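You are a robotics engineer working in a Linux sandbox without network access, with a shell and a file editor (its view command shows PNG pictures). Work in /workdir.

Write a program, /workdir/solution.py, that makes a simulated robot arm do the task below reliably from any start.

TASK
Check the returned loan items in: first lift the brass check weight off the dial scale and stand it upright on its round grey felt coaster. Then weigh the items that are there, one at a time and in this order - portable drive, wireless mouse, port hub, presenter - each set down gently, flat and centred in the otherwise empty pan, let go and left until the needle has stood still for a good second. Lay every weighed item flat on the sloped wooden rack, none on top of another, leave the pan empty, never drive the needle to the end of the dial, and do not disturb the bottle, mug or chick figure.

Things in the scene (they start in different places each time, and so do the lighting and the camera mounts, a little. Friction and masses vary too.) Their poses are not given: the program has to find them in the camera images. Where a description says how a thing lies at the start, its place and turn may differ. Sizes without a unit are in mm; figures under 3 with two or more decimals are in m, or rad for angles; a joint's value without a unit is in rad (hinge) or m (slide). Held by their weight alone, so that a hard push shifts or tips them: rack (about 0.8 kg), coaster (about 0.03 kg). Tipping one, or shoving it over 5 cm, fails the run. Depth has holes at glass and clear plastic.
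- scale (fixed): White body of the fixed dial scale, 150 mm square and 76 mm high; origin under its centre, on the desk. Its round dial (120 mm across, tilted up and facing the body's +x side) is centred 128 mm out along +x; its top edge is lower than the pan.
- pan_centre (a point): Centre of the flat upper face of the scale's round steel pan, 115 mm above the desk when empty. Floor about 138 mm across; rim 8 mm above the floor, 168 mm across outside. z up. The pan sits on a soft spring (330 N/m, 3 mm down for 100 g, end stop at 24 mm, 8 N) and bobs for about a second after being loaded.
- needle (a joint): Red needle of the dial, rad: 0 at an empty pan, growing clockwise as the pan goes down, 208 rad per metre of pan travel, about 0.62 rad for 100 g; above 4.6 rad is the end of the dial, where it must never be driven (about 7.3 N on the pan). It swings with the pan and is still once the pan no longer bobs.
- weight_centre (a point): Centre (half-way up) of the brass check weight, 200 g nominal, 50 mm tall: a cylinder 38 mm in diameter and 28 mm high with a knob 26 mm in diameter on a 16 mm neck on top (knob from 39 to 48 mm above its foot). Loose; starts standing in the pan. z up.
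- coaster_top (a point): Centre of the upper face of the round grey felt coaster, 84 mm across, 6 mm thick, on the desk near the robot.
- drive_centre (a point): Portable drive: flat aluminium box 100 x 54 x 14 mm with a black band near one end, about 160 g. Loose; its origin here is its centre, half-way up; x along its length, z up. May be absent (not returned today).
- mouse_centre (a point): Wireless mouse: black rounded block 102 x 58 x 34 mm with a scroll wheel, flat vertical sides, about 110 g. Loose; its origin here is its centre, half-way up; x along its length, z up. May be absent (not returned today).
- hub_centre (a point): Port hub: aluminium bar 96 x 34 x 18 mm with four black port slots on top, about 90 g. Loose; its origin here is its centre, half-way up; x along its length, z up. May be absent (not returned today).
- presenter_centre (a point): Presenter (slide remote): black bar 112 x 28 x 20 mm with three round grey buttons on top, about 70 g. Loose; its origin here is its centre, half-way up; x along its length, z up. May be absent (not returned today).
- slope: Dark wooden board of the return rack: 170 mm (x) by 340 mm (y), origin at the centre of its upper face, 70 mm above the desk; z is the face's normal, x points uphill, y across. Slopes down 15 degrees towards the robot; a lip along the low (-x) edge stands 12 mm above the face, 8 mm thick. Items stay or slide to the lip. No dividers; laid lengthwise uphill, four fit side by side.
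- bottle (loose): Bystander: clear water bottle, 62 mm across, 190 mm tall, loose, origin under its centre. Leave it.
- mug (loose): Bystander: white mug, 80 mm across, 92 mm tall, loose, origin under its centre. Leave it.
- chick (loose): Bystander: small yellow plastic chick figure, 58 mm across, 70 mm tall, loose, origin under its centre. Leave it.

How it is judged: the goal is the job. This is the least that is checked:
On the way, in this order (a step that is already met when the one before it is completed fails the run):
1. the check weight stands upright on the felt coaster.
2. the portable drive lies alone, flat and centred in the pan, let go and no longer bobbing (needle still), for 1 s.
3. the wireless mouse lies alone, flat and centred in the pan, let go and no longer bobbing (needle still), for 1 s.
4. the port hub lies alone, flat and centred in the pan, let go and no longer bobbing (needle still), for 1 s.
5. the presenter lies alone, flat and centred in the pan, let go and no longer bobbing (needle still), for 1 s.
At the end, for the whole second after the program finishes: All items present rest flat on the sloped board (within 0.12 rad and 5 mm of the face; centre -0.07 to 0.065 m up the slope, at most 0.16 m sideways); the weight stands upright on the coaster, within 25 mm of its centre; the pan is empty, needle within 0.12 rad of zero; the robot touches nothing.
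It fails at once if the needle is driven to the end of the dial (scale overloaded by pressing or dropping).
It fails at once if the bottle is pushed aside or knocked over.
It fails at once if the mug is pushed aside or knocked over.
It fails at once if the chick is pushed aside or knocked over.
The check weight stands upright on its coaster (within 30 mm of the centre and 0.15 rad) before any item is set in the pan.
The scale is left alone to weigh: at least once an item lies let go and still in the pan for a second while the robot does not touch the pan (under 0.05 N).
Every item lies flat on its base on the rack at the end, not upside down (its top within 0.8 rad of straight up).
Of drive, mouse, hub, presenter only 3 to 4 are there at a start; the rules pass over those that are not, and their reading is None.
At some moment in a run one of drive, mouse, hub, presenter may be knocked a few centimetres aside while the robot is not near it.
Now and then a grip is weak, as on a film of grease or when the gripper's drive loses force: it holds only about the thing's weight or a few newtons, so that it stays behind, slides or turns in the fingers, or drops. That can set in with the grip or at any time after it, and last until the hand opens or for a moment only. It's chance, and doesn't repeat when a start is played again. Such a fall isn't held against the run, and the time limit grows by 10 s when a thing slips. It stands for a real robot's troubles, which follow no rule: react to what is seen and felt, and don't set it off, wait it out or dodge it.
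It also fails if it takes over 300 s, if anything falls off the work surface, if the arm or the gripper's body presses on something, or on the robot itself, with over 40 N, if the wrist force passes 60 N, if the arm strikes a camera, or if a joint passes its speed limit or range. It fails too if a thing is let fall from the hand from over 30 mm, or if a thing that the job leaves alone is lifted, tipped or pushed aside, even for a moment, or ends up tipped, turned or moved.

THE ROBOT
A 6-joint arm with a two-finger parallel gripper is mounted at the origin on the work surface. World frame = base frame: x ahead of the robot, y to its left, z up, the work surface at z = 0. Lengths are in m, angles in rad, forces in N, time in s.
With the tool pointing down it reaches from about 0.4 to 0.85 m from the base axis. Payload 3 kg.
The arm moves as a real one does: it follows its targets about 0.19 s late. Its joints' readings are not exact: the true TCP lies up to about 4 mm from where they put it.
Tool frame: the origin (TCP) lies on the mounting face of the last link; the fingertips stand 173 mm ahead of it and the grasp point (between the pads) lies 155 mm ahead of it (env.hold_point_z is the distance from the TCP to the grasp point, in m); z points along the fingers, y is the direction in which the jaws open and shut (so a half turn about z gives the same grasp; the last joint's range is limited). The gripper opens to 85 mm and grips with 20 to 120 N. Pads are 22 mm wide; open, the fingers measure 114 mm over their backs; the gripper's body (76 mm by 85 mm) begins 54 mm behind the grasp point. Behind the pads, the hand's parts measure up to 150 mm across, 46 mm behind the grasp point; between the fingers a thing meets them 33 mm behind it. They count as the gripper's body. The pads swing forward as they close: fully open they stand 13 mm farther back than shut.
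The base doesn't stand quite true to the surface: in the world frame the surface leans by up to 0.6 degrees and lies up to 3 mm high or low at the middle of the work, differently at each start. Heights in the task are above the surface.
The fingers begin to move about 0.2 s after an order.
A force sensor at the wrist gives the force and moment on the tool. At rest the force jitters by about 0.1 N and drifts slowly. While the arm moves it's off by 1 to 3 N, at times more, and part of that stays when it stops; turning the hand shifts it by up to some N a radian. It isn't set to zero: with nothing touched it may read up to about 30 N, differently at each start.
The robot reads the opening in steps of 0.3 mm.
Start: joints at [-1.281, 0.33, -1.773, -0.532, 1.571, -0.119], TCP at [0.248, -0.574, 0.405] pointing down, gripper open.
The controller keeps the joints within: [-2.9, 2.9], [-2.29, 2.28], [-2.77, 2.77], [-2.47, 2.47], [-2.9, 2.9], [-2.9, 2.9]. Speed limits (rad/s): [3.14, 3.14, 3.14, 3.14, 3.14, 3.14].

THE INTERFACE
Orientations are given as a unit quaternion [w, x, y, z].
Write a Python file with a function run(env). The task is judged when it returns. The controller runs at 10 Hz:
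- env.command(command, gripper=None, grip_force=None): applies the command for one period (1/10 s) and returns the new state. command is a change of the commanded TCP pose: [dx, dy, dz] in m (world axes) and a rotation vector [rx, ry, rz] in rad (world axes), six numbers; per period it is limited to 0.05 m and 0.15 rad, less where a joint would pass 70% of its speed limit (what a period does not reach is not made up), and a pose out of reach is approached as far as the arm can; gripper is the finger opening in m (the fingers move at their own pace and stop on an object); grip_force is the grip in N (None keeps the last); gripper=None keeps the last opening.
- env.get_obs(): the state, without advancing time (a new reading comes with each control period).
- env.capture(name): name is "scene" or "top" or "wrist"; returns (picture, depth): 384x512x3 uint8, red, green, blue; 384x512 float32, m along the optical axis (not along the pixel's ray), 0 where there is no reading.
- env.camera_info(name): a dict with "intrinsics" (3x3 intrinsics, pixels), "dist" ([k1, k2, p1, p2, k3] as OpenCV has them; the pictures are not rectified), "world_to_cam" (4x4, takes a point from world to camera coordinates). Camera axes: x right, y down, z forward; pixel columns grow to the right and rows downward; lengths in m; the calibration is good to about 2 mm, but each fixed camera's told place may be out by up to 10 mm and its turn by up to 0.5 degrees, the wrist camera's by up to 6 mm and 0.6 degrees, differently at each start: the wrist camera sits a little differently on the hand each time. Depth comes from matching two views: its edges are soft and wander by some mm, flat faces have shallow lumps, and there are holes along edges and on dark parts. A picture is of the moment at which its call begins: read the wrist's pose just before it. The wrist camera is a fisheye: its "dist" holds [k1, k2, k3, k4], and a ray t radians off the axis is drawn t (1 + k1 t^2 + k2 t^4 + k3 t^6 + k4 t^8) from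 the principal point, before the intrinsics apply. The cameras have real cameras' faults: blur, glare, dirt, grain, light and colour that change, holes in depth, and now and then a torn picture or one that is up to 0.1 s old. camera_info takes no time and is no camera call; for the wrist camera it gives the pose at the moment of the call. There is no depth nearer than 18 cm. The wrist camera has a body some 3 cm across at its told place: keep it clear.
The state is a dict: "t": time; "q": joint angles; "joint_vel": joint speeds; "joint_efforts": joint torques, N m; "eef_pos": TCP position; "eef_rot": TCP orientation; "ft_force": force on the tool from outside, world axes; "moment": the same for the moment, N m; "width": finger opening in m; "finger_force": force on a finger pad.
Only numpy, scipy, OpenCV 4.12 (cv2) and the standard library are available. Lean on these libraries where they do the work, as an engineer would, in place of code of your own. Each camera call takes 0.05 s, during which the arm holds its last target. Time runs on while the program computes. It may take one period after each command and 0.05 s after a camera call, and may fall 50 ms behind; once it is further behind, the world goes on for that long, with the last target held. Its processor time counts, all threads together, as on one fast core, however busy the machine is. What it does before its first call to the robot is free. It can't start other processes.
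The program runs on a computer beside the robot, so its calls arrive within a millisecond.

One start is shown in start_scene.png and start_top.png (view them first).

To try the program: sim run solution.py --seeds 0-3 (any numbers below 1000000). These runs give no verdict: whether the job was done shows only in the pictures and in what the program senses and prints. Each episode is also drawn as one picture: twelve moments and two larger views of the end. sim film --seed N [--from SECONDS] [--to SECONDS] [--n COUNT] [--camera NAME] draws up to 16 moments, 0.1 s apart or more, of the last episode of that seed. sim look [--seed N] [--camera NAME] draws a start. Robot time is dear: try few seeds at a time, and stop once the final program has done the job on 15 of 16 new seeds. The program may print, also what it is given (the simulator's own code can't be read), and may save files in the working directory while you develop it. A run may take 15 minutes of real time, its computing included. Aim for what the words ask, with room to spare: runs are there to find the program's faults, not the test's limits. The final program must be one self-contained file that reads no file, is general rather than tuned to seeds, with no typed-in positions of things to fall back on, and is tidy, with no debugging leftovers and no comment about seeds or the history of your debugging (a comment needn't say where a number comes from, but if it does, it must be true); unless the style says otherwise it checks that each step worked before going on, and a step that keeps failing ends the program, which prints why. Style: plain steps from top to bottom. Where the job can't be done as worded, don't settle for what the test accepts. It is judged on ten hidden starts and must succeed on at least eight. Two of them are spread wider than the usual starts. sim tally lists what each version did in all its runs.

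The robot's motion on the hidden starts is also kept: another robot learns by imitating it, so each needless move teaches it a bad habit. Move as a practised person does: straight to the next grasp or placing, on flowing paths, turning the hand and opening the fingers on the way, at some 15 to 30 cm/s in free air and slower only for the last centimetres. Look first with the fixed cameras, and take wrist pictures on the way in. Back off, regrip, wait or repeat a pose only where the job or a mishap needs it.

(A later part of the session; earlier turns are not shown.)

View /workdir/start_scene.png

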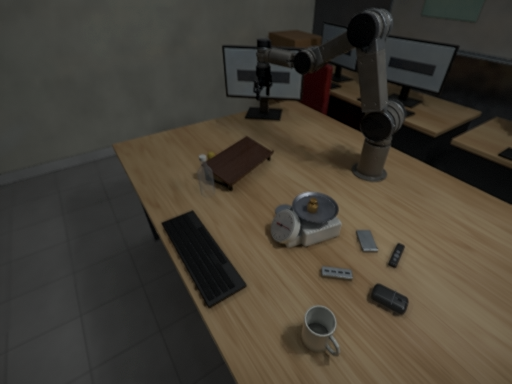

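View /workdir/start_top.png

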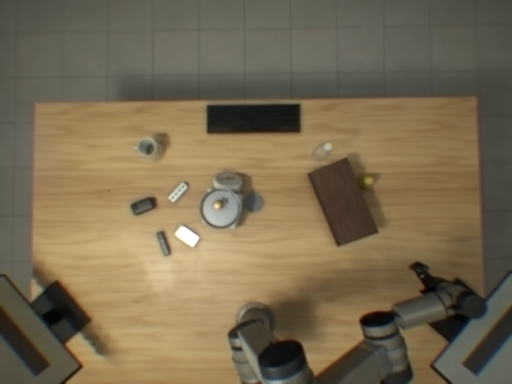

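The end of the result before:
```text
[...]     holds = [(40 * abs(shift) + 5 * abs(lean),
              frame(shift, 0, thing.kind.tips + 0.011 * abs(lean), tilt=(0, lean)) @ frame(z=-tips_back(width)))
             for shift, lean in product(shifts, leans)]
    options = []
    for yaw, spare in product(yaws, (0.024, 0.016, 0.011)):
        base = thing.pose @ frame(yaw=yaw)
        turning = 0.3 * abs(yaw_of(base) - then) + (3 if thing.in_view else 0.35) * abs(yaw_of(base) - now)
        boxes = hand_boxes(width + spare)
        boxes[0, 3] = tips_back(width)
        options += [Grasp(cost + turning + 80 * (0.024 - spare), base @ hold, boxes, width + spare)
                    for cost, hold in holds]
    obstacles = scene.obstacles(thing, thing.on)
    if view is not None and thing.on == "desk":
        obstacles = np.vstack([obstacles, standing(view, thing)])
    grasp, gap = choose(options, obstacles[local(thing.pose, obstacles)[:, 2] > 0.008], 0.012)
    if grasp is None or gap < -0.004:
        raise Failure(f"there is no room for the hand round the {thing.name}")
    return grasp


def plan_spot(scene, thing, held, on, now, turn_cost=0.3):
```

```bash
cd /workdir; python3 - <<'E'
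s=open('solution.py').read()
def rep(a,b):
    global s
    assert s.count(a)>=1,a
    s=s.replace(a,b)
rep('''        self.force = GRIP_FORCE
''','''        self.weakest = 0.0      # least finger force since this was last set
''')
rep('''self.opening, self.force)
''','''self.opening, GRIP_FORCE)
        self.weakest = min(self.weakest, self.state["finger_force"])
''')
rep('''    def shifted(self, picture):
        return False
''','''    def check(self, picture):
        """Look for a slide and a turn between the pads; True if the thing no longer sits as was thought."""
        return False
''')
s=s[:s.index("class Thing:")]+'''class Thing:
    def __init__(self, kind, pose, on):
        self.kind, self.name, self.shape = kind, kind.name, kind.shape
        self.pose = pose
        self.on = on            # flat on the "desk", "pan", "rack" or "coaster", or else "askew"
        self.in_view = False    # the hand is over it and has just measured it
        self.strayed = False    # it got where it is by a mishap


class Scene:
    """Where everything is, from a first look with the fixed cameras."""

    def __init__(self, cameras):
        views = {}
        for name, count in (("top", 3), ("scene", 2)):
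            view = cameras.fixed(name, count)
            cameras.correction[name] = inv(fit_plane(view.points[abs(view.points[:, 2]) < 0.03][::9], 0.004))
            views[name] = moved(view, cameras.correction[name])
        top = views["top"]
        self.desk = np.eye(4)
        self.pan = find_pan(top) @ frame(z=PAN_HEIGHT)
        self.rack = find_rack(top)
        if self.rack is None:
            raise Failure("the rack is not to be seen")
        from_side = find_rack(views["scene"])
        shift = np.eye(4) if from_side is None else frame(*(self.rack - from_side)[:2, 3])
        cameras.correction["scene"] = shift @ cameras.correction["scene"]
        side = moved(views["scene"], shift)

        self.weight = Thing(WEIGHT, find(top, self.pan @ frame(z=-WEIGHT.mass * PAN_SAG), KNOB, 0.05, 0).pose, "pan")
        found = {}
        for view, limit in ((top, 0.22), (side, 0.18)):
            if len(found) < len(ITEMS):
                for cost, kind, pose in find_items(view, found):
                    if cost < limit and kind not in found and all(distance(pose, p) > 0.04 for p in found.values()):
                        found[kind] = pose
        self.items = [Thing(kind, found[kind], "desk") for kind in ITEMS if kind in found]
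        if len(self.items) < 3:
            raise Failure(f"only {len(self.items)} items are to be seen")

        score, coaster = find_coaster(top, self.pan)
        if score < 0.65:
            score, coaster = max((score, coaster), find_coaster(side, self.pan), key=lambda c: c[0])
        if score < 0.45:
            raise Failure("the coaster is not to be seen")
        self.coaster = coaster @ frame(z=COASTER.height)
        self.clutter = find_clutter(top, [(PAN, self.pan), (BOARD, self.rack)] + self.others(self.weight))

    def move(self, shift, cameras):
        """Carry all that the fixed cameras saw, and will see, over to where the wrist camera puts it."""
        self.desk, self.pan = shift @ self.desk, shift @ self.pan
        self.rack, self.coaster = shift @ self.rack, shift @ self.coaster
        self.clutter = apply(shift, self.clutter)
        for thing in self.things():
            thing.pose = shift @ thing.pose
        for name in cameras.correction:
            cameras.correction[name] = shift @ cameras.correction[name]

    def things(self):
        return [self.weight] + self.items

    def others(self, thing):
        return [(other.shape, other.pose) for other in self.things() if other is not thing]

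    def obstacles(self, thing, over=None):
        """Upper points of everything but the thing itself and the face that the hand works over."""
        pan = top_points(PAN._replace(length=0.172, width=0.172, corner=0.086), self.pan, 0.0)
        rim = outside(PAN, local(self.pan, pan)) > -0.012
        faces = {"pan": pan[~rim], "rack": top_points(BOARD, self.rack, 0.0, 0.012),
                 "coaster": top_points(COASTER, self.coaster, 0.0)}
        parts = [self.clutter, pan[rim] + [0, 0, 0.008],
                 top_points(LIP, self.rack @ frame(LIP_X - LIP.length / 2), LIP.height)]
        parts += [top_points(shape, pose, shape.height) for shape, pose in self.others(thing)]
        return np.vstack(parts + [points for name, points in faces.items() if name != over])

    def under(self, point):
        """The support below a point."""
        for name, shape in (("pan", PAN), ("rack", BOARD), ("coaster", COASTER)):
            if outside(shape, local(getattr(self, name), point)) < 0:
                return name
        return "desk"

    def support(self, view, on, pose):
        """The frame of a support's face under a pose, as the view shows it; None if it does not."""
        if on == "pan":
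            return level(view, self.pan @ frame(z=-0.003), PAN_FLOOR, tilt=False)
        if on == "rack":
            return level(view, self.rack, BOARD._replace(length=0.14, width=0.32))
        desk = level(view, laid_on(self.desk, pose), DESK_PATCH)
        return desk @ frame(z=COASTER.height) if on == "coaster" and desk is not None else desk

    def match_flat(self, view, thing, on, near, reach, turn):
        """The thing's match flat on a support, near a pose; None if it is not seen there."""
        face = self.support(view, on, near)
        if face is None:
            return None
        shape, turn = (KNOB, 0) if thing is self.weight else (thing.shape, turn)
        match = find(view, laid_on(face, near), shape, reach, turn, self.others(thing) if on != "pan" else ())
        return match if fits(match, view) else None

    def sight(self, view, thing, reach, turn):
        """The thing's pose, if it is seen much where and as it is thought to lie."""
        if thing.on == "askew":
            return self.locate(view, thing, reach + 0.03)[0]
        match = self.match_flat(view, thing, thing.on, thing.pose, reach, turn)
        return match.pose if match else None

    def locate(self, view, thing, reach):
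        """Pose and support of a thing, looked for among the patches that nothing else explains."""
        corner, size, cell = MAP
        known = np.float32(apply(self.desk, np.dstack([cell_centres(*MAP), np.zeros((size, size))]))[..., 2])
        tops = self.obstacles(thing)
        np.maximum.at(known, tuple(np.clip((tops[:, :2] - corner) // cell, 0, size - 1).astype(int).T), tops[:, 2])
        cells = tuple(np.clip((view.points[:, :2] - corner) // cell, 0, size - 1).astype(int).T)
        above = view.points[:, 2] - cv2.dilate(known, np.ones((3, 3)))[cells]
        loose = (above > 0.005) & (above < 0.08) & (np.linalg.norm(view.points[:, :2] - thing.pose[:2, 3], axis=1) < reach + 0.06)
        marked = rasterise(view.points[:, :2], loose, *MAP)[0] > 0.5
        patches, count = ndimage.label(ndimage.binary_opening(ndimage.binary_closing(marked), np.ones((3, 3))))
        best = 1.0, None, None
        for label in 1 + np.argsort(-np.bincount(patches.ravel())[1:])[:4]:
            points = view.points[loose & (patches[cells] == label)]
            if len(points) < 20:
                continue
            centre = points.mean(0)
            on = self.under(centre)
            match = self.match_flat(view, thing, on, frame(*centre), 0.04, np.pi / 2)
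            if thing is not self.weight:
                top = frame(*centre) @ fit_plane(points - centre, view.blur) @ frame(z=-thing.shape.height)
                if match is None and top[2, 2] > np.cos(0.6):
                    upper = thing.shape._replace(foot=thing.shape.height - 0.012, brim=thing.shape.height - 0.003)
                    match, on = find(view, top, upper, 0.04), "askew"
            if match and fits(match, view) and match.seen > 0.5 and match.misfit < best[0]:
                best = match.misfit, match.pose, on
        return best[1:]


def moved(view, shift):
    return view._replace(points=apply(shift, view.points), eye=apply(shift, view.eye))


def laid_on(face, pose):
    """The pose laid flat on a face."""
    near = inv(face) @ pose
    return face @ frame(*near[:2, 3], 0, np.arctan2(near[1, 0], near[0, 0]))


def fits(match, view):
    """Whether a match is good; one seen aslant, with its side faces showing, may be rougher."""
    x, y, z = local(match.pose, view.eye)
    return (match.misfit < 0.2 + 0.1 * min(np.hypot(x, y) / z, 0.8) and match.seen > 0.25
            and abs(match.rise) < 0.002 + 1.5 * view.blur)


# ---------------------------------------------------------------- where to take hold and let go

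Grasp = namedtuple("Grasp", "cost hand boxes opening")
Spot = namedtuple("Spot", "cost hand boxes pose")


def surroundings(view, thing):
    """Upper points of what a wrist view shows close round a thing; low ones count only if nearly touched."""
    p = local(thing.pose, view.points)
    p = p[(outside(thing.shape, p) > 0.012) | (p[:, 2] > thing.shape.height + 0.01)]
    grid = np.full(2, -0.12), 48, 0.005
    heights, count = rasterise(p[:, :2], p[:, 2], *grid)
    heights -= 0.009 * (heights < 0.012)
    return apply(thing.pose, np.dstack([cell_centres(*grid), heights])[count > 1])


def plan_grasp(scene, thing, now, then, view=None):
    """A clear grasp across the thing, near its middle, with little turning from yaw `now` and on to `then`."""
    width, tips = thing.shape.width, thing.kind.tips
    if thing is scene.weight:
        yaws, shifts, leans = now - yaw_of(thing.pose) + np.arange(12) * np.pi / 6, (0,), (0,)
    else:
        yaws, shifts, leans = (0, np.pi), (0, 0.012, -0.012, 0.024, -0.024, 0.036, -0.036), (0, 0.25, -0.25)
    raises = [up for up in (0, 0.004, 0.009) if up == 0 or (thing.strayed and tips + up < thing.shape.height - 0.004)]
    holds = [(40 * abs(shift) + 5 * abs(lean) + 100 * up,
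              frame(shift, 0, tips + up + 0.011 * abs(lean), tilt=(0, lean)) @ frame(z=-tips_back(width)))
             for shift, lean, up in product(shifts, leans, raises)]
    options = []
    for yaw, spare in product(yaws, (0.024, 0.016, 0.011)):
        base = thing.pose @ frame(yaw=yaw)
        turning = 0.3 * abs(yaw_of(base) - then) + (3 if thing.in_view else 0.35) * abs(yaw_of(base) - now)
        boxes = hand_boxes(width + spare)
        boxes[0, 3] = tips_back(width)
        options += [Grasp(cost + turning + 80 * (0.024 - spare), base @ hold, boxes, width + spare)
                    for cost, hold in holds]
    obstacles = scene.obstacles(thing, thing.on)
    obstacles = obstacles[(local(thing.pose, obstacles)[:, 2] > 0.003)
                          & (outside(thing.shape, local(thing.pose, obstacles)) > 0)]
    if view is not None and thing.on != "pan":
        obstacles = np.vstack([obstacles, surroundings(view, thing)])
    grasp, gap = choose(options, obstacles, 0.010)
    if grasp is None or (gap < -0.004 and thing.in_view):
        raise Failure(f"there is no room for the hand round the {thing.name}")
    return grasp


def plan_spot(scene, hold, on, now, arriving=False):
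    """Where to lay the held thing, with little turning from yaw `now` (none to speak of once arriving)."""
    shape, held = hold.thing.shape, hold.pose
    obstacles = scene.obstacles(hold.thing, on)
    turn_cost, wanted = (3 if arriving else 0.3), 0.010
    if on == "pan":
        now = now if arriving else (now + yaw_of(scene.rack)) / 2
        floor = scene.pan @ frame(z=-hold.thing.kind.mass * PAN_SAG)
        poses = [(0, floor @ frame(yaw=now - yaw_of(floor) + turn)) for turn in (0, 0.5, -0.5, 1, -1)]
    elif on == "coaster":
        away = (scene.coaster - scene.pan)[:2, 3] / distance(scene.coaster, scene.pan)
        top = scene.coaster @ frame(z=0.001, yaw=now - yaw_of(scene.coaster))
        poses = [(60 * shift, frame(*away * shift) @ top @ frame(yaw=turn))
                 for shift, turn in product((0, 0.006, 0.012), np.arange(18) * np.pi / 9)]
        wanted = 0.016
    else:
        # The rack is filled from the end that is farther from the bottle, each item just off the lip.
        tall = local(scene.rack, scene.clutter[scene.clutter[:, 2] > 0.15])
        side = np.sign(tall[np.linalg.norm(tall, axis=1).argmin(), 1]) if len(tall) else 1
        x, y, z = local(scene.rack, obstacles).T
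        taken = side * y[(abs(x) < -LIP_X - 0.003) & (abs(y) < BOARD.width / 2) & (z > 0.008)]
        end = BOARD.width / 2 - shape.width / 2 - 0.012
        free = [y for y in np.arange(-end, end, 0.003) if (abs(taken - y) > shape.width / 2 + 0.02).all()]
        low = LIP_X + shape.length / 2 + 0.008
        poses = [(20 * (y + end + up / 4), scene.rack @ frame(low + up, side * y, 0.001, yaw))
                 for y, up, yaw in product(free[:25] + free[25::4], (0, 0.02, 0.04), (0, np.pi))]
        wanted = 0.004
    load = [held[0, 3], shape.length / 2, shape.width / 2, held[2, 3] - abs(held[2, 0]) * shape.length / 2]
    boxes = np.vstack([hand_boxes(shape.width + RELEASE), load])
    hands = [pose @ inv(held) for _, pose in poses]
    options = [Spot(cost + turn_cost * abs(yaw_of(hand) - now), hand, boxes, pose)
               for (cost, pose), hand in zip(poses, hands)]
    spot, gap = choose(options, obstacles[local(getattr(scene, on), obstacles)[:, 2] > 0.013], wanted)
    if spot is None or gap < -0.002:
        raise Failure(f"there is no room for the {hold.thing.name} on the {on}")
    return spot


# ---------------------------------------------------------------- the job

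class Job:
    def __init__(self, env):
        self.arm = Arm(env)
        self.cameras = Cameras(env, self.arm)
        if not any(self.cameras.calibrate_wrist() for _ in range(TRIES)):
            raise Failure("the wrist camera does not show the hand's outline")
        self.scene = Scene(self.cameras)
        self.hold = None
        self.dropped = False

    def say(self, text):
        print(f"{self.arm.state['t']:5.1f} s  {text}")

    def yaw(self):
        return self.arm.lead[3]

    def slipped(self):
        return self.hold is not None and self.arm.state["width"] < self.hold.width - 0.003

    # ---- moves

    def set_off(self, goal, boxes, height, low):
        """Lay a route to `height` over the goal, which then runs on down to `low` over it."""
        obstacles = self.scene.obstacles(self.hold.thing if self.hold else None)
        self.arm.go(*path(self.arm.lead_frame(), goal, boxes, obstacles, height), (goal @ frame(z=low), NEAR))

    def arrived(self):
        """Whether the route has reached its last leg, straight down, or a slip cuts it short."""
        return len(self.arm.route) <= 1 or self.slipped()

    def look_down(self, measure):
        """Follow the route; as the hand starts down, give what `measure` makes of a wrist view, and that view.

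        Two pictures are taken. A late one shows things too low, so the one that puts them higher counts.
        """
        self.arm.run(until=self.arrived)
        if self.slipped():
            return None, None
        self.arm.wait(3)
        results = []
        for _ in range(2):
            self.arm.step()
            view = self.cameras.wrist()
            pose = measure(view)
            if pose is not None:
                results.append((pose, view))
        return max(results, key=lambda result: result[0][2, 3], default=(None, view))

    def lower(self, goal, over, slow_from, speed, limit, unless=lambda: False):
        """Line up at `over` above the goal and go down; False if the wrist feels more than `limit` first."""
        arm = self.arm
        over = max(min(over, local(goal, arm.lead[:3])[2]), slow_from)
        arm.go((goal @ frame(z=over), NEAR), (goal @ frame(z=slow_from), NEAR), (goal, speed))
        forces = [arm.state["ft_force"] @ goal[:3, 2]]

        def stopped():
            forces.append(arm.state["ft_force"] @ goal[:3, 2])
            return unless() or forces[-1] - np.median(forces[:6]) > limit

        if arm.run(until=stopped):
            arm.halt(back=0.0015)
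            return False
        return True

    def rise(self, thing, height):
        """Draw the hand back to `height` over a thing; returns while it still covers the last of the way."""
        arm = self.arm
        start = arm.lead_frame()
        up = start @ frame(z=max(thing.shape.height + height - local(thing.pose, start[:3, 3])[2], 0))
        arm.go((up, 0.2))
        arm.run(until=lambda: np.linalg.norm((arm.hand() - up)[:3, 3]) < 0.03)

    # ---- picking

    def pick(self, thing, then):
        """Take hold of a thing, wherever it lies; `then` is the yaw the hand is headed for afterwards."""
        arm, scene, top = self.arm, self.scene, thing.shape.height
        for _ in range(TRIES + 2):
            grasp = plan_grasp(scene, thing, self.yaw(), then)
            if not thing.in_view:
                self.set_off(grasp.hand, grasp.boxes, top + 0.12, top + 0.035)
                arm.wait(3)
                arm.opening = grasp.opening
                pose, view = self.look_down(lambda v: scene.sight(v, thing, 0.05, np.pi / 2 if thing.strayed else 0.7))
                if pose is None:
                    self.search(thing)
                    continue
                off = inv(thing.pose) @ pose
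                thing.pose = pose
                if np.hypot(*off[:2, 3]) > 0.025 or abs(off[1, 0]) > 0.3:
                    self.say(f"the {thing.name} has moved")
                    continue
                thing.in_view = True
                grasp = plan_grasp(scene, thing, self.yaw(), then, view)
            thing.in_view = False
            arm.opening = grasp.opening
            slow_from, speed = (0.02, FEEL) if thing.on == "askew" else (0.010, SLOW)
            if self.lower(grasp.hand, top + 0.03, slow_from, speed, 5.0) and self.close_on(thing, grasp):
                thing.strayed = False
                return
            self.say(f"no good hold of the {thing.name}")
            thing.strayed = True
        raise Failure(f"the {thing.name} could not be picked up")

    def close_on(self, thing, grasp):
        """Close the fingers, afresh if the grip feels weak; False, with the hand open, if they miss."""
        arm = self.arm
        for _ in range(3):
            arm.opening = 0.0
            for _ in range(9):
                arm.step()
                if arm.state["finger_force"] > GRIP_FORCE / 2:
                    break
            arm.step()
            width, firm = arm.state["width"], arm.state["finger_force"] > GRIP_FORCE / 2
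            on_it = abs(width - thing.shape.width) < 0.004
            if on_it and firm:
                arm.rest_here()
                arm.weakest = GRIP_FORCE
                # The pads have centred the thing between them and turned it into line.
                held = inv(arm.hand()) @ thing.pose
                pose = frame(held[0, 3], 0, held[2, 3], tilt=(0, np.arctan2(held[0, 2], held[2, 2])))
                self.hold = Hold(self.cameras, thing, pose, width)
                return True
            self.open_to(grasp.opening)
            if not on_it:
                break
        return False

    def open_to(self, opening):
        self.arm.opening = opening
        for _ in range(12):
            self.arm.step()
            if self.arm.state["width"] > opening - 0.006:
                return
        raise Failure("the fingers do not open")

    # ---- placing

    def hold_shifted(self, picture):
        """Check the hold by feel and by sight; True if the thing now sits otherwise."""
        hold, arm = self.hold, self.arm
        shifted = hold.check(picture)
        if (shifted or arm.weakest < GRIP_FORCE / 2) and not hold.doubtful:
            self.say(f"the grip on the {hold.thing.name} has given")
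            hold.doubtful = True
        return shifted

    def put(self, thing, on):
        """Carry the held thing to a support and let go of it there; False if it slips on the way."""
        arm, scene, hold = self.arm, self.scene, self.hold
        heights = (0.045, 0.03) if on == "pan" else (0.115, 0.04)
        spot = plan_spot(scene, hold, on, self.yaw())
        self.set_off(spot.hand, spot.boxes, *heights)
        arm.run(until=lambda: self.arrived() or distance(arm.hand(), spot.hand) < 0.24)
        if not self.arrived() and distance(arm.hand(), thing.pose) > 0.02:
            if self.hold_shifted(self.cameras.wrist().picture):
                spot = plan_spot(scene, hold, on, self.yaw())
                self.set_off(spot.hand, spot.boxes, *heights)
        view = self.look_at_support(spot, on)
        if self.slipped():
            return False
        arm.step()
        self.hold_shifted(view.picture)
        spot = plan_spot(scene, hold, on, self.yaw(), arriving=True)

        # A thing that may have shifted is lowered until it is felt to touch; the soft pan needs no such care.
        weight = 9.81 * thing.kind.mass
        if on == "pan":
            descent = spot.hand, 0.04, 0.035 if hold.doubtful else 0.02, SLOW, weight + 1.8
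        elif hold.doubtful:
            descent = spot.hand @ frame(z=-0.008), 0.05, 0.035, FEEL, weight + 2.5
        else:
            descent = spot.hand, 0.035, 0.012, SLOW, weight + 3.0

        def gives():
            return self.slipped() or (arm.weakest < GRIP_FORCE / 2 and not hold.doubtful)

        if not self.lower(*descent, unless=gives) and gives():
            return False
        thing.pose, thing.on = spot.pose, on
        self.let_go()
        return True

    def look_at_support(self, spot, on):
        """Finish the carry, measuring the coaster or the rack with what lies on it; gives the last wrist view."""
        scene = self.scene
        if on == "pan":
            self.arm.run(until=self.arrived)
            self.arm.step()
            return self.cameras.wrist()

        def measure(view):
            face = scene.support(view, on, spot.pose)
            if face is None:
                return None
            if on == "rack":
                match = find(view, face, BOARD, 0.025, 0)
                return match.pose if match.misfit < 0.25 and match.seen > 0.3 else face
            match = find(view, laid_on(face @ frame(z=-COASTER.height), scene.coaster), COASTER, 0.025, 0)
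            return match.pose @ frame(z=COASTER.height) if fits(match, view) else laid_on(face, scene.coaster)

        pose, view = self.look_down(measure)
        if pose is None and not self.slipped():
            raise Failure(f"the {on} is not to be seen under the hand")
        if pose is not None:
            setattr(scene, on, pose)
            for item in scene.items:
                if item.on == on and item is not self.hold.thing:
                    now_at = scene.sight(view, item, 0.08, 0.35)
                    item.pose = item.pose if now_at is None else now_at
        return view

    def let_go(self):
        """Open the fingers; while they move, see whether the next item still lies where it did."""
        arm, thing, self.hold = self.arm, self.hold.thing, None
        arm.opening = thing.shape.width + RELEASE
        waiting = [item for item in self.scene.items if item.on == "desk"]
        if waiting and thing.on != "pan":
            arm.step()
            view = self.cameras.fixed("top")
            arm.step()
            match = self.scene.match_flat(view, waiting[0], "desk", waiting[0].pose, 0.11, np.pi / 2)
            if match and match.seen > 0.8:
                waiting[0].pose = match.pose
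        self.open_to(arm.opening)

    # ---- mishaps

    def search(self, thing):
        """Find a thing that is not where it should be: with every camera, from higher up, then from aside."""
        arm, cameras = self.arm, self.cameras
        arm.go()
        x, y, z, yaw = arm.lead[:4]
        above = frame(x, y, max(z, 0.28), yaw)
        aside = frame(yaw=-0.8 if y > -0.2 else 1.0) @ above
        for stand in (None, above, aside):
            if stand is not None:
                arm.go(*path(arm.lead_frame(), stand, hand_boxes(MAX_OPENING), self.scene.obstacles(None), 0))
            arm.run()
            arm.wait(2)
            for look in (cameras.wrist, lambda: cameras.fixed("top", 3), lambda: cameras.fixed("scene", 3)):
                pose, on = self.scene.locate(look(), thing, 0.4)
                if pose is not None:
                    thing.pose, thing.on, thing.in_view, thing.strayed = pose, on, False, True
                    self.say(f"found the {thing.name} " + (on if on == "askew" else f"on the {on}"))
                    return
        raise Failure(f"the {thing.name} is not to be found lying on its base")

    def after_slip(self, thing):
        """Stop, and find out whether the thing is still in the fingers, stayed behind or fell."""
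        arm, hold = self.arm, self.hold
        slipped_at = arm.hand()
        arm.go()
        arm.run()
        for _ in range(6):
            width = arm.state["width"]
            arm.step()
            if abs(arm.state["width"] - width) < 0.001:
                break
        if arm.state["width"] > 0.012:
            self.say(f"the {thing.name} has slipped in the fingers")
            hold.width, hold.doubtful = arm.state["width"], True
            return
        self.say(f"the {thing.name} has slipped out of the fingers")
        self.hold, thing.strayed = None, True
        arm.opening = thing.shape.width + 0.024
        if np.linalg.norm((slipped_at - thing.pose)[:3, 3]) > thing.shape.height + 0.035:
            self.dropped = True
            thing.pose = laid_on(self.scene.desk, slipped_at)
            self.search(thing)

    def bring(self, thing, on):
        """Pick a thing up and lay it on a support, starting again if it slips."""
        for _ in range(TRIES):
            if self.hold is None:
                self.pick(thing, self.yaw() if on == "coaster" else yaw_of(self.scene.rack))
            if self.put(thing, on):
                return
            self.after_slip(thing)
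            if on != "pan" and self.hold is None and self.lies_well(thing):
                return
        raise Failure(f"the {thing.name} keeps slipping")

    # ---- the steps

    def measure_scale(self):
        """Go over the check weight and, on the way, measure the rack, the desk, the pan and the weight."""
        scene, weight = self.scene, self.scene.weight

        def measure(view):
            desk = scene.support(view, "desk", scene.pan)
            match = None if desk is None else find(view, desk, PAN, 0.04, 0)
            return match.pose if match and match.misfit < 0.3 and match.seen > 0.4 else None

        for _ in range(TRIES):
            grasp = plan_grasp(scene, weight, self.yaw(), 0)
            self.arm.opening = grasp.opening
            self.set_off(grasp.hand, grasp.boxes, 0.17, 0.085)
            rack = self.measure_rack_in_passing()
            pan, view = self.look_down(measure)
            if pan is not None:
                scene.move(pan @ frame(z=PAN_HEIGHT) @ inv(scene.pan), self.cameras)
                scene.rack = scene.rack if rack is None else rack
                pose = scene.sight(view, weight, 0.05, 0)
                if pose is not None:
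                    weight.pose, weight.in_view = pose, True
                return
        raise Failure("the wrist camera does not find the pan")

    def measure_rack_in_passing(self):
        """The middle one of three fits of the rack, made as it comes into the wrist camera's view."""
        arm, rack, poses = self.arm, self.scene.rack, []
        arm.run(until=lambda: self.arrived() or local(arm.hand(), rack[:3, 3])[0] > 0.0)
        while len(poses) < 3 and not self.arrived():
            view = self.cameras.wrist()
            arm.step()
            face = self.scene.support(view, "rack", rack)
            match = None if face is None else find(view, face, BOARD, 0.04, 0)
            if match and match.misfit < 0.25 and match.seen > 0.6:
                poses.append(match.pose)
            arm.step()
        return min(poses, key=lambda a: sum(distance(a, b) for b in poses), default=None)

    def lies_well(self, thing):
        """Whether a thing lies where it belongs in the end, with room to spare."""
        if thing is self.scene.weight:
            return thing.on == "coaster" and distance(thing.pose, self.scene.coaster) < 0.018
        x, y, _ = local(self.scene.rack, thing.pose[:3, 3])
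        return thing.on == "rack" and -0.06 < x < 0.055 and abs(y) < 0.152

    def put_away(self, thing, on):
        """Bring a thing to its last place, and check it there as the hand draws back."""
        for _ in range(TRIES):
            self.bring(thing, on)
            if thing.strayed:
                self.set_off(laid_on(self.scene.desk, self.arm.lead_frame()), hand_boxes(MAX_OPENING), 0.2, 0.2)
            self.rise(thing, 0.09)
            pose = self.scene.sight(self.cameras.wrist(), thing, 0.06, 0.35)
            if pose is None:
                self.search(thing)
            else:
                thing.pose = pose
            if self.lies_well(thing):
                self.say(f"the {thing.name} is on the {on}")
                return
        raise Failure(f"the {thing.name} will not stay on the {on}")

    def wait_until_still(self):
        """Watch the pan, with which the needle swings, until it has stood for a good second; gives the last view."""
        readings = []
        for _ in range(40):
            view = self.cameras.wrist()
            floor = self.scene.support(view, "pan", self.scene.pan)
            if floor is not None:
                readings.append((self.arm.state["t"], floor[2, 3]))
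                while np.ptp([z for _, z in readings]) > 0.0005:
                    readings.pop(0)
                if readings[-1][0] - readings[0][0] > 1.1:
                    return view
            self.arm.wait(2 if len(readings) % 2 else 1)
        raise Failure("the pan does not come to rest")

    def weigh(self, item):
        """Lay an item in the pan, leave it until the needle is still, and check that it lies flat and centred."""
        for _ in range(TRIES):
            self.bring(item, "pan")
            self.rise(item, 0.065)
            view = self.wait_until_still()
            self.arm.rest_here()
            pose = self.scene.sight(view, item, 0.04, 0.35)
            if pose is None:
                self.search(item)
            else:
                item.pose, item.in_view = pose, True
            if item.on == "pan" and distance(item.pose, self.scene.pan) < 0.009:
                self.say(f"the {item.name} is weighed")
                return
            self.say(f"the {item.name} does not lie flat and centred in the pan")
        raise Failure(f"the {item.name} will not lie flat and centred in the pan")

    def check_all(self):
        """See that every item is still on the rack, and after a fall the weight on its coaster; put back what is not."""
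        self.arm.run()
        looks = self.cameras.wrist, lambda: self.cameras.fixed("scene", 2), lambda: self.cameras.fixed("top", 2)
        for thing in self.scene.things() if self.dropped else self.scene.items:
            poses = (self.scene.sight(look(), thing, 0.06, 0.35) for look in looks)
            pose = next((pose for pose in poses if pose is not None), None)
            if pose is None:
                self.search(thing)
            else:
                thing.pose = pose
            if not self.lies_well(thing):
                self.put_away(thing, "coaster" if thing is self.scene.weight else "rack")
                self.arm.run()


def run(env):
    try:
        job = Job(env)
        job.say("found: " + ", ".join(item.name for item in job.scene.items))
        job.measure_scale()
        job.put_away(job.scene.weight, "coaster")
        for item in job.scene.items:
            job.weigh(item)
            job.put_away(item, "rack")
        job.check_all()
        job.say("done")
    except Failure as failure:
        print(f"stopped: {failure}")
'''
rep('''            if thing.strayed:
                self.set_off(laid_on(self.scene.desk, self.arm.lead_frame()), hand_boxes(MAX_OPENING), 0.2, 0.2)
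''','')
rep('''        raise Failure("the rack is not to be seen")
    xy''','''        return None
    xy''')
rep('''    if match.misfit > 0.3:
        raise Failure("the rack's outline does not fit")
    return level(view, match.pose, BOARD)''','''    return level(view, match.pose, BOARD) if match.misfit < 0.3 else None''')
rep('''def find_items(view):
    """Fit every kind of item to each small low patch on the desk; gives (cost, kind, pose)."""''','''def find_items(view, found):
    """Fit every kind of item not yet found to each new small low patch on the desk; gives (cost, kind, pose)."""''')
rep('''        near = (abs(view.points[:, :2] - spot) < 0.13).all(1)
''','''        if any(distance(frame(*spot), pose) < 0.05 for pose in found.values()):
            continue
        near = (abs(view.points[:, :2] - spot) < 0.13).all(1)
''')
rep('''        for kind in ITEMS:
            match = find(patch''','''        for kind in (kind for kind in ITEMS if kind not in found):
            match = find(patch''')
rep("(outside(shape, p) > 0.012) | (p[:, 2] > shape.height + 0.06)","(outside(shape, p) > margin) | (p[:, 2] > 0.09)")
rep("for shape, pose in modelled:\n        p = local(pose, points)","for shape, pose in modelled:\n        p, margin = local(pose, points), 0.0 if shape is PAN else 0.012")
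open('solution.py','w').write(s)
E
cat > slide.py <<'E'
import random
HOLDS=[]
_hinit=Hold.__init__
def hinit(self,cameras,thing,pose,width):
    _hinit(self,cameras,thing,pose,width);self.ref=len(PICS)-1;self.truth=(0,0)
    j=JOB[0];arm=j.arm
    if SLIDES and (c:=SLIDES.pop(0)):
        dz,p=c;j.open_to(width+.012);arm.wait(1);h=arm.lead_frame();piv=frame(z=tips_back(width)+.004)
        new=h@frame(z=dz)@piv@frame(tilt=(0,p))@inv(piv)
        arm.go((new,.05));arm.run();arm.opening=0;arm.wait(7);arm.rest_here();arm.weakest=20;self.width=arm.state['width']
        self.truth=inv(arm.hand())@h@pose
        EV.append('SLIDE %s truth %s'%(c,coords(frame(1)@self.truth)))
Hold.__init__=hinit
_check=Hold.check
def check(self,pic):
    r=_check(self,pic);i=max(k for k,p in enumerate(PICS) if p[3][0] is pic)
    HOLDS.append((self.thing.name,self.first_pose,self.width,self.ref,i,self.truth,self.cameras.mount));pickle.dump(HOLDS,open('data/last/holds.pkl','wb'))
    EV.append('%5.1f check pic%d %s %s'%(LOG[-1]['t'],i,r,np.round(coords(frame(1)@self.pose)-[1,0,0,0,0,0],4)))
    if FORCE_DOUBT and not isinstance(self.truth,tuple): self.pose=self.truth;self.doubtful=True
    return r
Hold.check=check
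E
cat > x1.py <<'E'
SLIDES=[(.012,0),(.005,.2),None,(.012,-.3),(.006,0),(.007,.15),None,(.008,-.25),(.006,0)];FORCE_DOUBT=True
E
cat slide.py >> x1.py; python3 mkdev.py x1.py; ./go.sh 5; grep -v find data/r5/ev.txt
```

```text
seed 5: ran (95.32 s, 1.67 s of it while the program computed)
  peaks (forces smoothed over 0.04 s; joint_speed as a share of its limit): {'wrist_N': 19.83, 'joint_speed': 0.49}
  printed:
      0.0 s  found: drive, mouse, hub, presenter
     13.8 s  the check weight is on the coaster
     25.3 s  the drive is weighed
     31.6 s  the drive is on the rack
     44.3 s  the mouse is weighed
     54.0 s  the mouse is on the rack
     66.1 s  the hub is weighed
     72.0 s  the hub is on the rack
     84.0 s  the presenter is weighed
     93.4 s  the presenter is on the rack
     93.6 s  done
seed 5 drawn, picture: /workdir/pics/film_22_5.png
1 run
  0.0 ## found: drive, mouse, hub, presenter
  0.0 choose Grasp cost 0.35 gap 17.2 [ 0.507  0.01   0.115 -1.162 -0.     0.   ]
  4.8 choose Grasp cost 0.00 gap 16.8 [ 0.504  0.007  0.115 -1.162  0.014  0.003]
SLIDE (0.012, 0) truth [ 1.00005228e+00  2.96743260e-05 -1.88729885e-02 -2.97248092e-04
 -1.53759585e-04  3.62303245e-04]
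  8.3 choose Spot cost 0.21 gap 19.3 [ 0.438  0.155  0.016 -1.86   0.012  0.003]
  9.9 check pic13 False [-0.0003  0.     -0.0071  0.     -0.      0.0016]
  9.9 choose Spot cost 0.00 gap 26.9 [ 0.439  0.155  0.027 -1.86   0.013  0.003]
 13.8 ## the check weight is on the coaster
 13.8 choose Grasp cost 1.57 gap 32.7 [0.471 0.279 0.002 0.861 0.014 0.003]
 16.7 choose Grasp cost 0.67 gap 11.0 [0.468 0.277 0.001 0.878 0.011 0.008]
SLIDE (0.005, 0.2) truth [ 1.00248424e+00 -6.58407092e-04 -3.24752380e-03 -7.47572480e-04
 -2.52523941e-03 -1.99491583e-01]
 19.8 choose Spot cost 0.00 gap 1000.0 [ 0.516  0.002  0.109 -0.154  0.014  0.001]
 20.7 check pic19 False [-0.0002  0.      0.0006  0.     -0.      0.0012]
 21.6 check pic20 False [ 0.0025 -0.0007 -0.0032 -0.0007 -0.0025 -0.1995]
 21.6 choose Spot cost 0.01 gap 1000.0 [ 0.515  0.003  0.113 -0.152  0.047  0.199]
 25.3 ## the drive is weighed
 25.3 choose Grasp cost 0.32 gap 17.0 [ 0.519  0.003  0.108 -0.156  0.014  0.003]
 27.0 choose Spot cost 0.31 gap 1000.0 [ 0.444 -0.364  0.059 -1.188 -0.227 -0.098]
 28.3 check pic29 False [-0.0002  0.      0.0008  0.     -0.      0.0004]
 29.5 check pic31 False [-0.0002  0.      0.0008  0.     -0.      0.0004]
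 29.5 choose Spot cost 0.03 gap 1000.0 [ 0.444 -0.367  0.059 -1.179 -0.226 -0.098]
 31.6 ## the drive is on the rack
 31.6 choose Grasp cost 0.42 gap 66.4 [ 0.414  0.415  0.01  -0.537  0.013  0.002]
 35.1 choose Grasp cost 0.23 gap 18.0 [ 0.411  0.413  0.008 -0.527  0.012  0.007]
SLIDE (0.012, -0.3) truth [ 9.92540848e-01 -5.54723161e-04 -1.61692626e-02 -3.71511210e-04
 -1.00267466e-03  2.99532357e-01]
 38.4 choose Spot cost 0.00 gap 1000.0 [ 0.516  0.002  0.116 -0.853  0.014  0.003]
 39.7 check pic37 False [ 0.0004  0.     -0.005   0.     -0.     -0.0004]
 40.5 check pic38 False [-0.0075 -0.0006 -0.0162 -0.0004 -0.001   0.2995]
 40.5 choose Spot cost 0.00 gap 1000.0 [ 0.518  0.     0.129 -0.854 -0.211 -0.195]
 44.3 ## the mouse is weighed
 44.3 choose Grasp cost 0.16 gap 20.5 [ 0.516  0.004  0.116 -0.836  0.014  0.003]
SLIDE (0.006, 0) truth [ 9.99969333e-01  3.28604461e-04 -1.10494622e-02 -2.03310748e-04
 -4.55349310e-04 -7.73349599e-04]
 47.7 choose Spot cost 1.60 gap 5.5 [ 0.515 -0.337  0.066 -1.179 -0.226 -0.098]
 48.7 check pic47 False [-0.0001  0.     -0.0054  0.     -0.      0.0005]
 49.9 check pic49 False [-0.      0.0003 -0.011  -0.0002 -0.0005 -0.0008]
 49.9 choose Spot cost 1.53 gap 5.8 [ 0.514 -0.336  0.071 -1.189 -0.225 -0.097]
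 54.0 ## the mouse is on the rack
 54.0 choose Grasp cost 0.35 gap 51.1 [ 0.552  0.385  0.007 -1.727  0.014  0.003]
 57.2 choose Grasp cost 0.17 gap 12.1 [ 0.548  0.382  0.006 -1.724  0.012  0.004]
SLIDE (0.007, 0.15) truth [ 1.00258106e+00 -8.16888493e-05 -9.91002343e-03 -1.12048852e-03
 -1.08565525e-04 -1.49253260e-01]
 60.4 choose Spot cost 0.00 gap 1000.0 [ 0.516  0.002  0.115 -1.457  0.013  0.003]
 61.5 check pic55 False [ 0.0001  0.     -0.003   0.     -0.      0.0008]
 62.4 check pic56 False [ 2.600e-03 -1.000e-04 -9.900e-03 -1.100e-03 -1.000e-04 -1.493e-01]
 62.4 choose Spot cost 0.00 gap 1000.0 [ 0.516  0.003  0.122 -1.456  0.162  0.02 ]
 66.1 ## the hub is weighed
 66.1 choose Grasp cost 0.09 gap 28.2 [ 0.517  0.     0.114 -1.459  0.014  0.003]
 67.7 choose Spot cost 3.32 gap 5.4 [ 0.584 -0.307  0.063 -1.19  -0.227 -0.097]
 68.8 check pic65 False [-0.0003  0.     -0.003   0.     -0.      0.0011]
 69.9 check pic67 False [-0.0003  0.     -0.003   0.     -0.      0.0011]
 69.9 choose Spot cost 3.26 gap 5.2 [ 0.584 -0.307  0.063 -1.197 -0.226 -0.096]
 72.0 ## the hub is on the rack
 72.0 choose Grasp cost 0.24 gap 98.1 [ 0.309  0.292  0.007 -0.822  0.014  0.003]
 75.0 choose Grasp cost 0.13 gap 12.1 [ 0.306  0.287  0.005 -0.83   0.012  0.006]
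SLIDE (0.008, -0.25) truth [ 9.95473564e-01 -5.29992995e-04 -1.10171766e-02  3.53106028e-03
 -2.90462286e-03  2.50607845e-01]
 78.3 choose Spot cost 0.00 gap 1000.0 [ 0.516  0.002  0.115 -1.015  0.014  0.003]
 79.4 check pic73 False [ 0.0009  0.     -0.0034  0.     -0.      0.0002]
 80.2 check pic74 False [-0.0045 -0.0005 -0.011   0.0035 -0.0029  0.2506]
 80.2 choose Spot cost 0.01 gap 1000.0 [ 0.518  0.     0.124 -1.019 -0.198 -0.131]
 84.0 ## the presenter is weighed
 84.0 choose Grasp cost 0.08 gap 30.5 [ 0.516  0.005  0.115 -1.008  0.014  0.003]
SLIDE (0.006, 0) truth [ 1.00029489e+00  8.28861673e-05 -9.25171653e-03 -1.11396058e-03
 -2.19416718e-05 -6.44816620e-04]
 87.3 choose Spot cost 4.56 gap 6.6 [ 0.643 -0.292  0.065 -1.197 -0.225 -0.096]
 88.2 check pic83 False [-0.0001  0.     -0.0036  0.     -0.      0.0003]
 89.4 check pic85 False [ 0.0003  0.0001 -0.0093 -0.0011 -0.     -0.0006]
 89.4 choose Spot cost 4.44 gap 4.1 [ 0.639 -0.292  0.071 -1.197 -0.225 -0.096]
 93.4 ## the presenter is on the rack
 93.6 ## done
```

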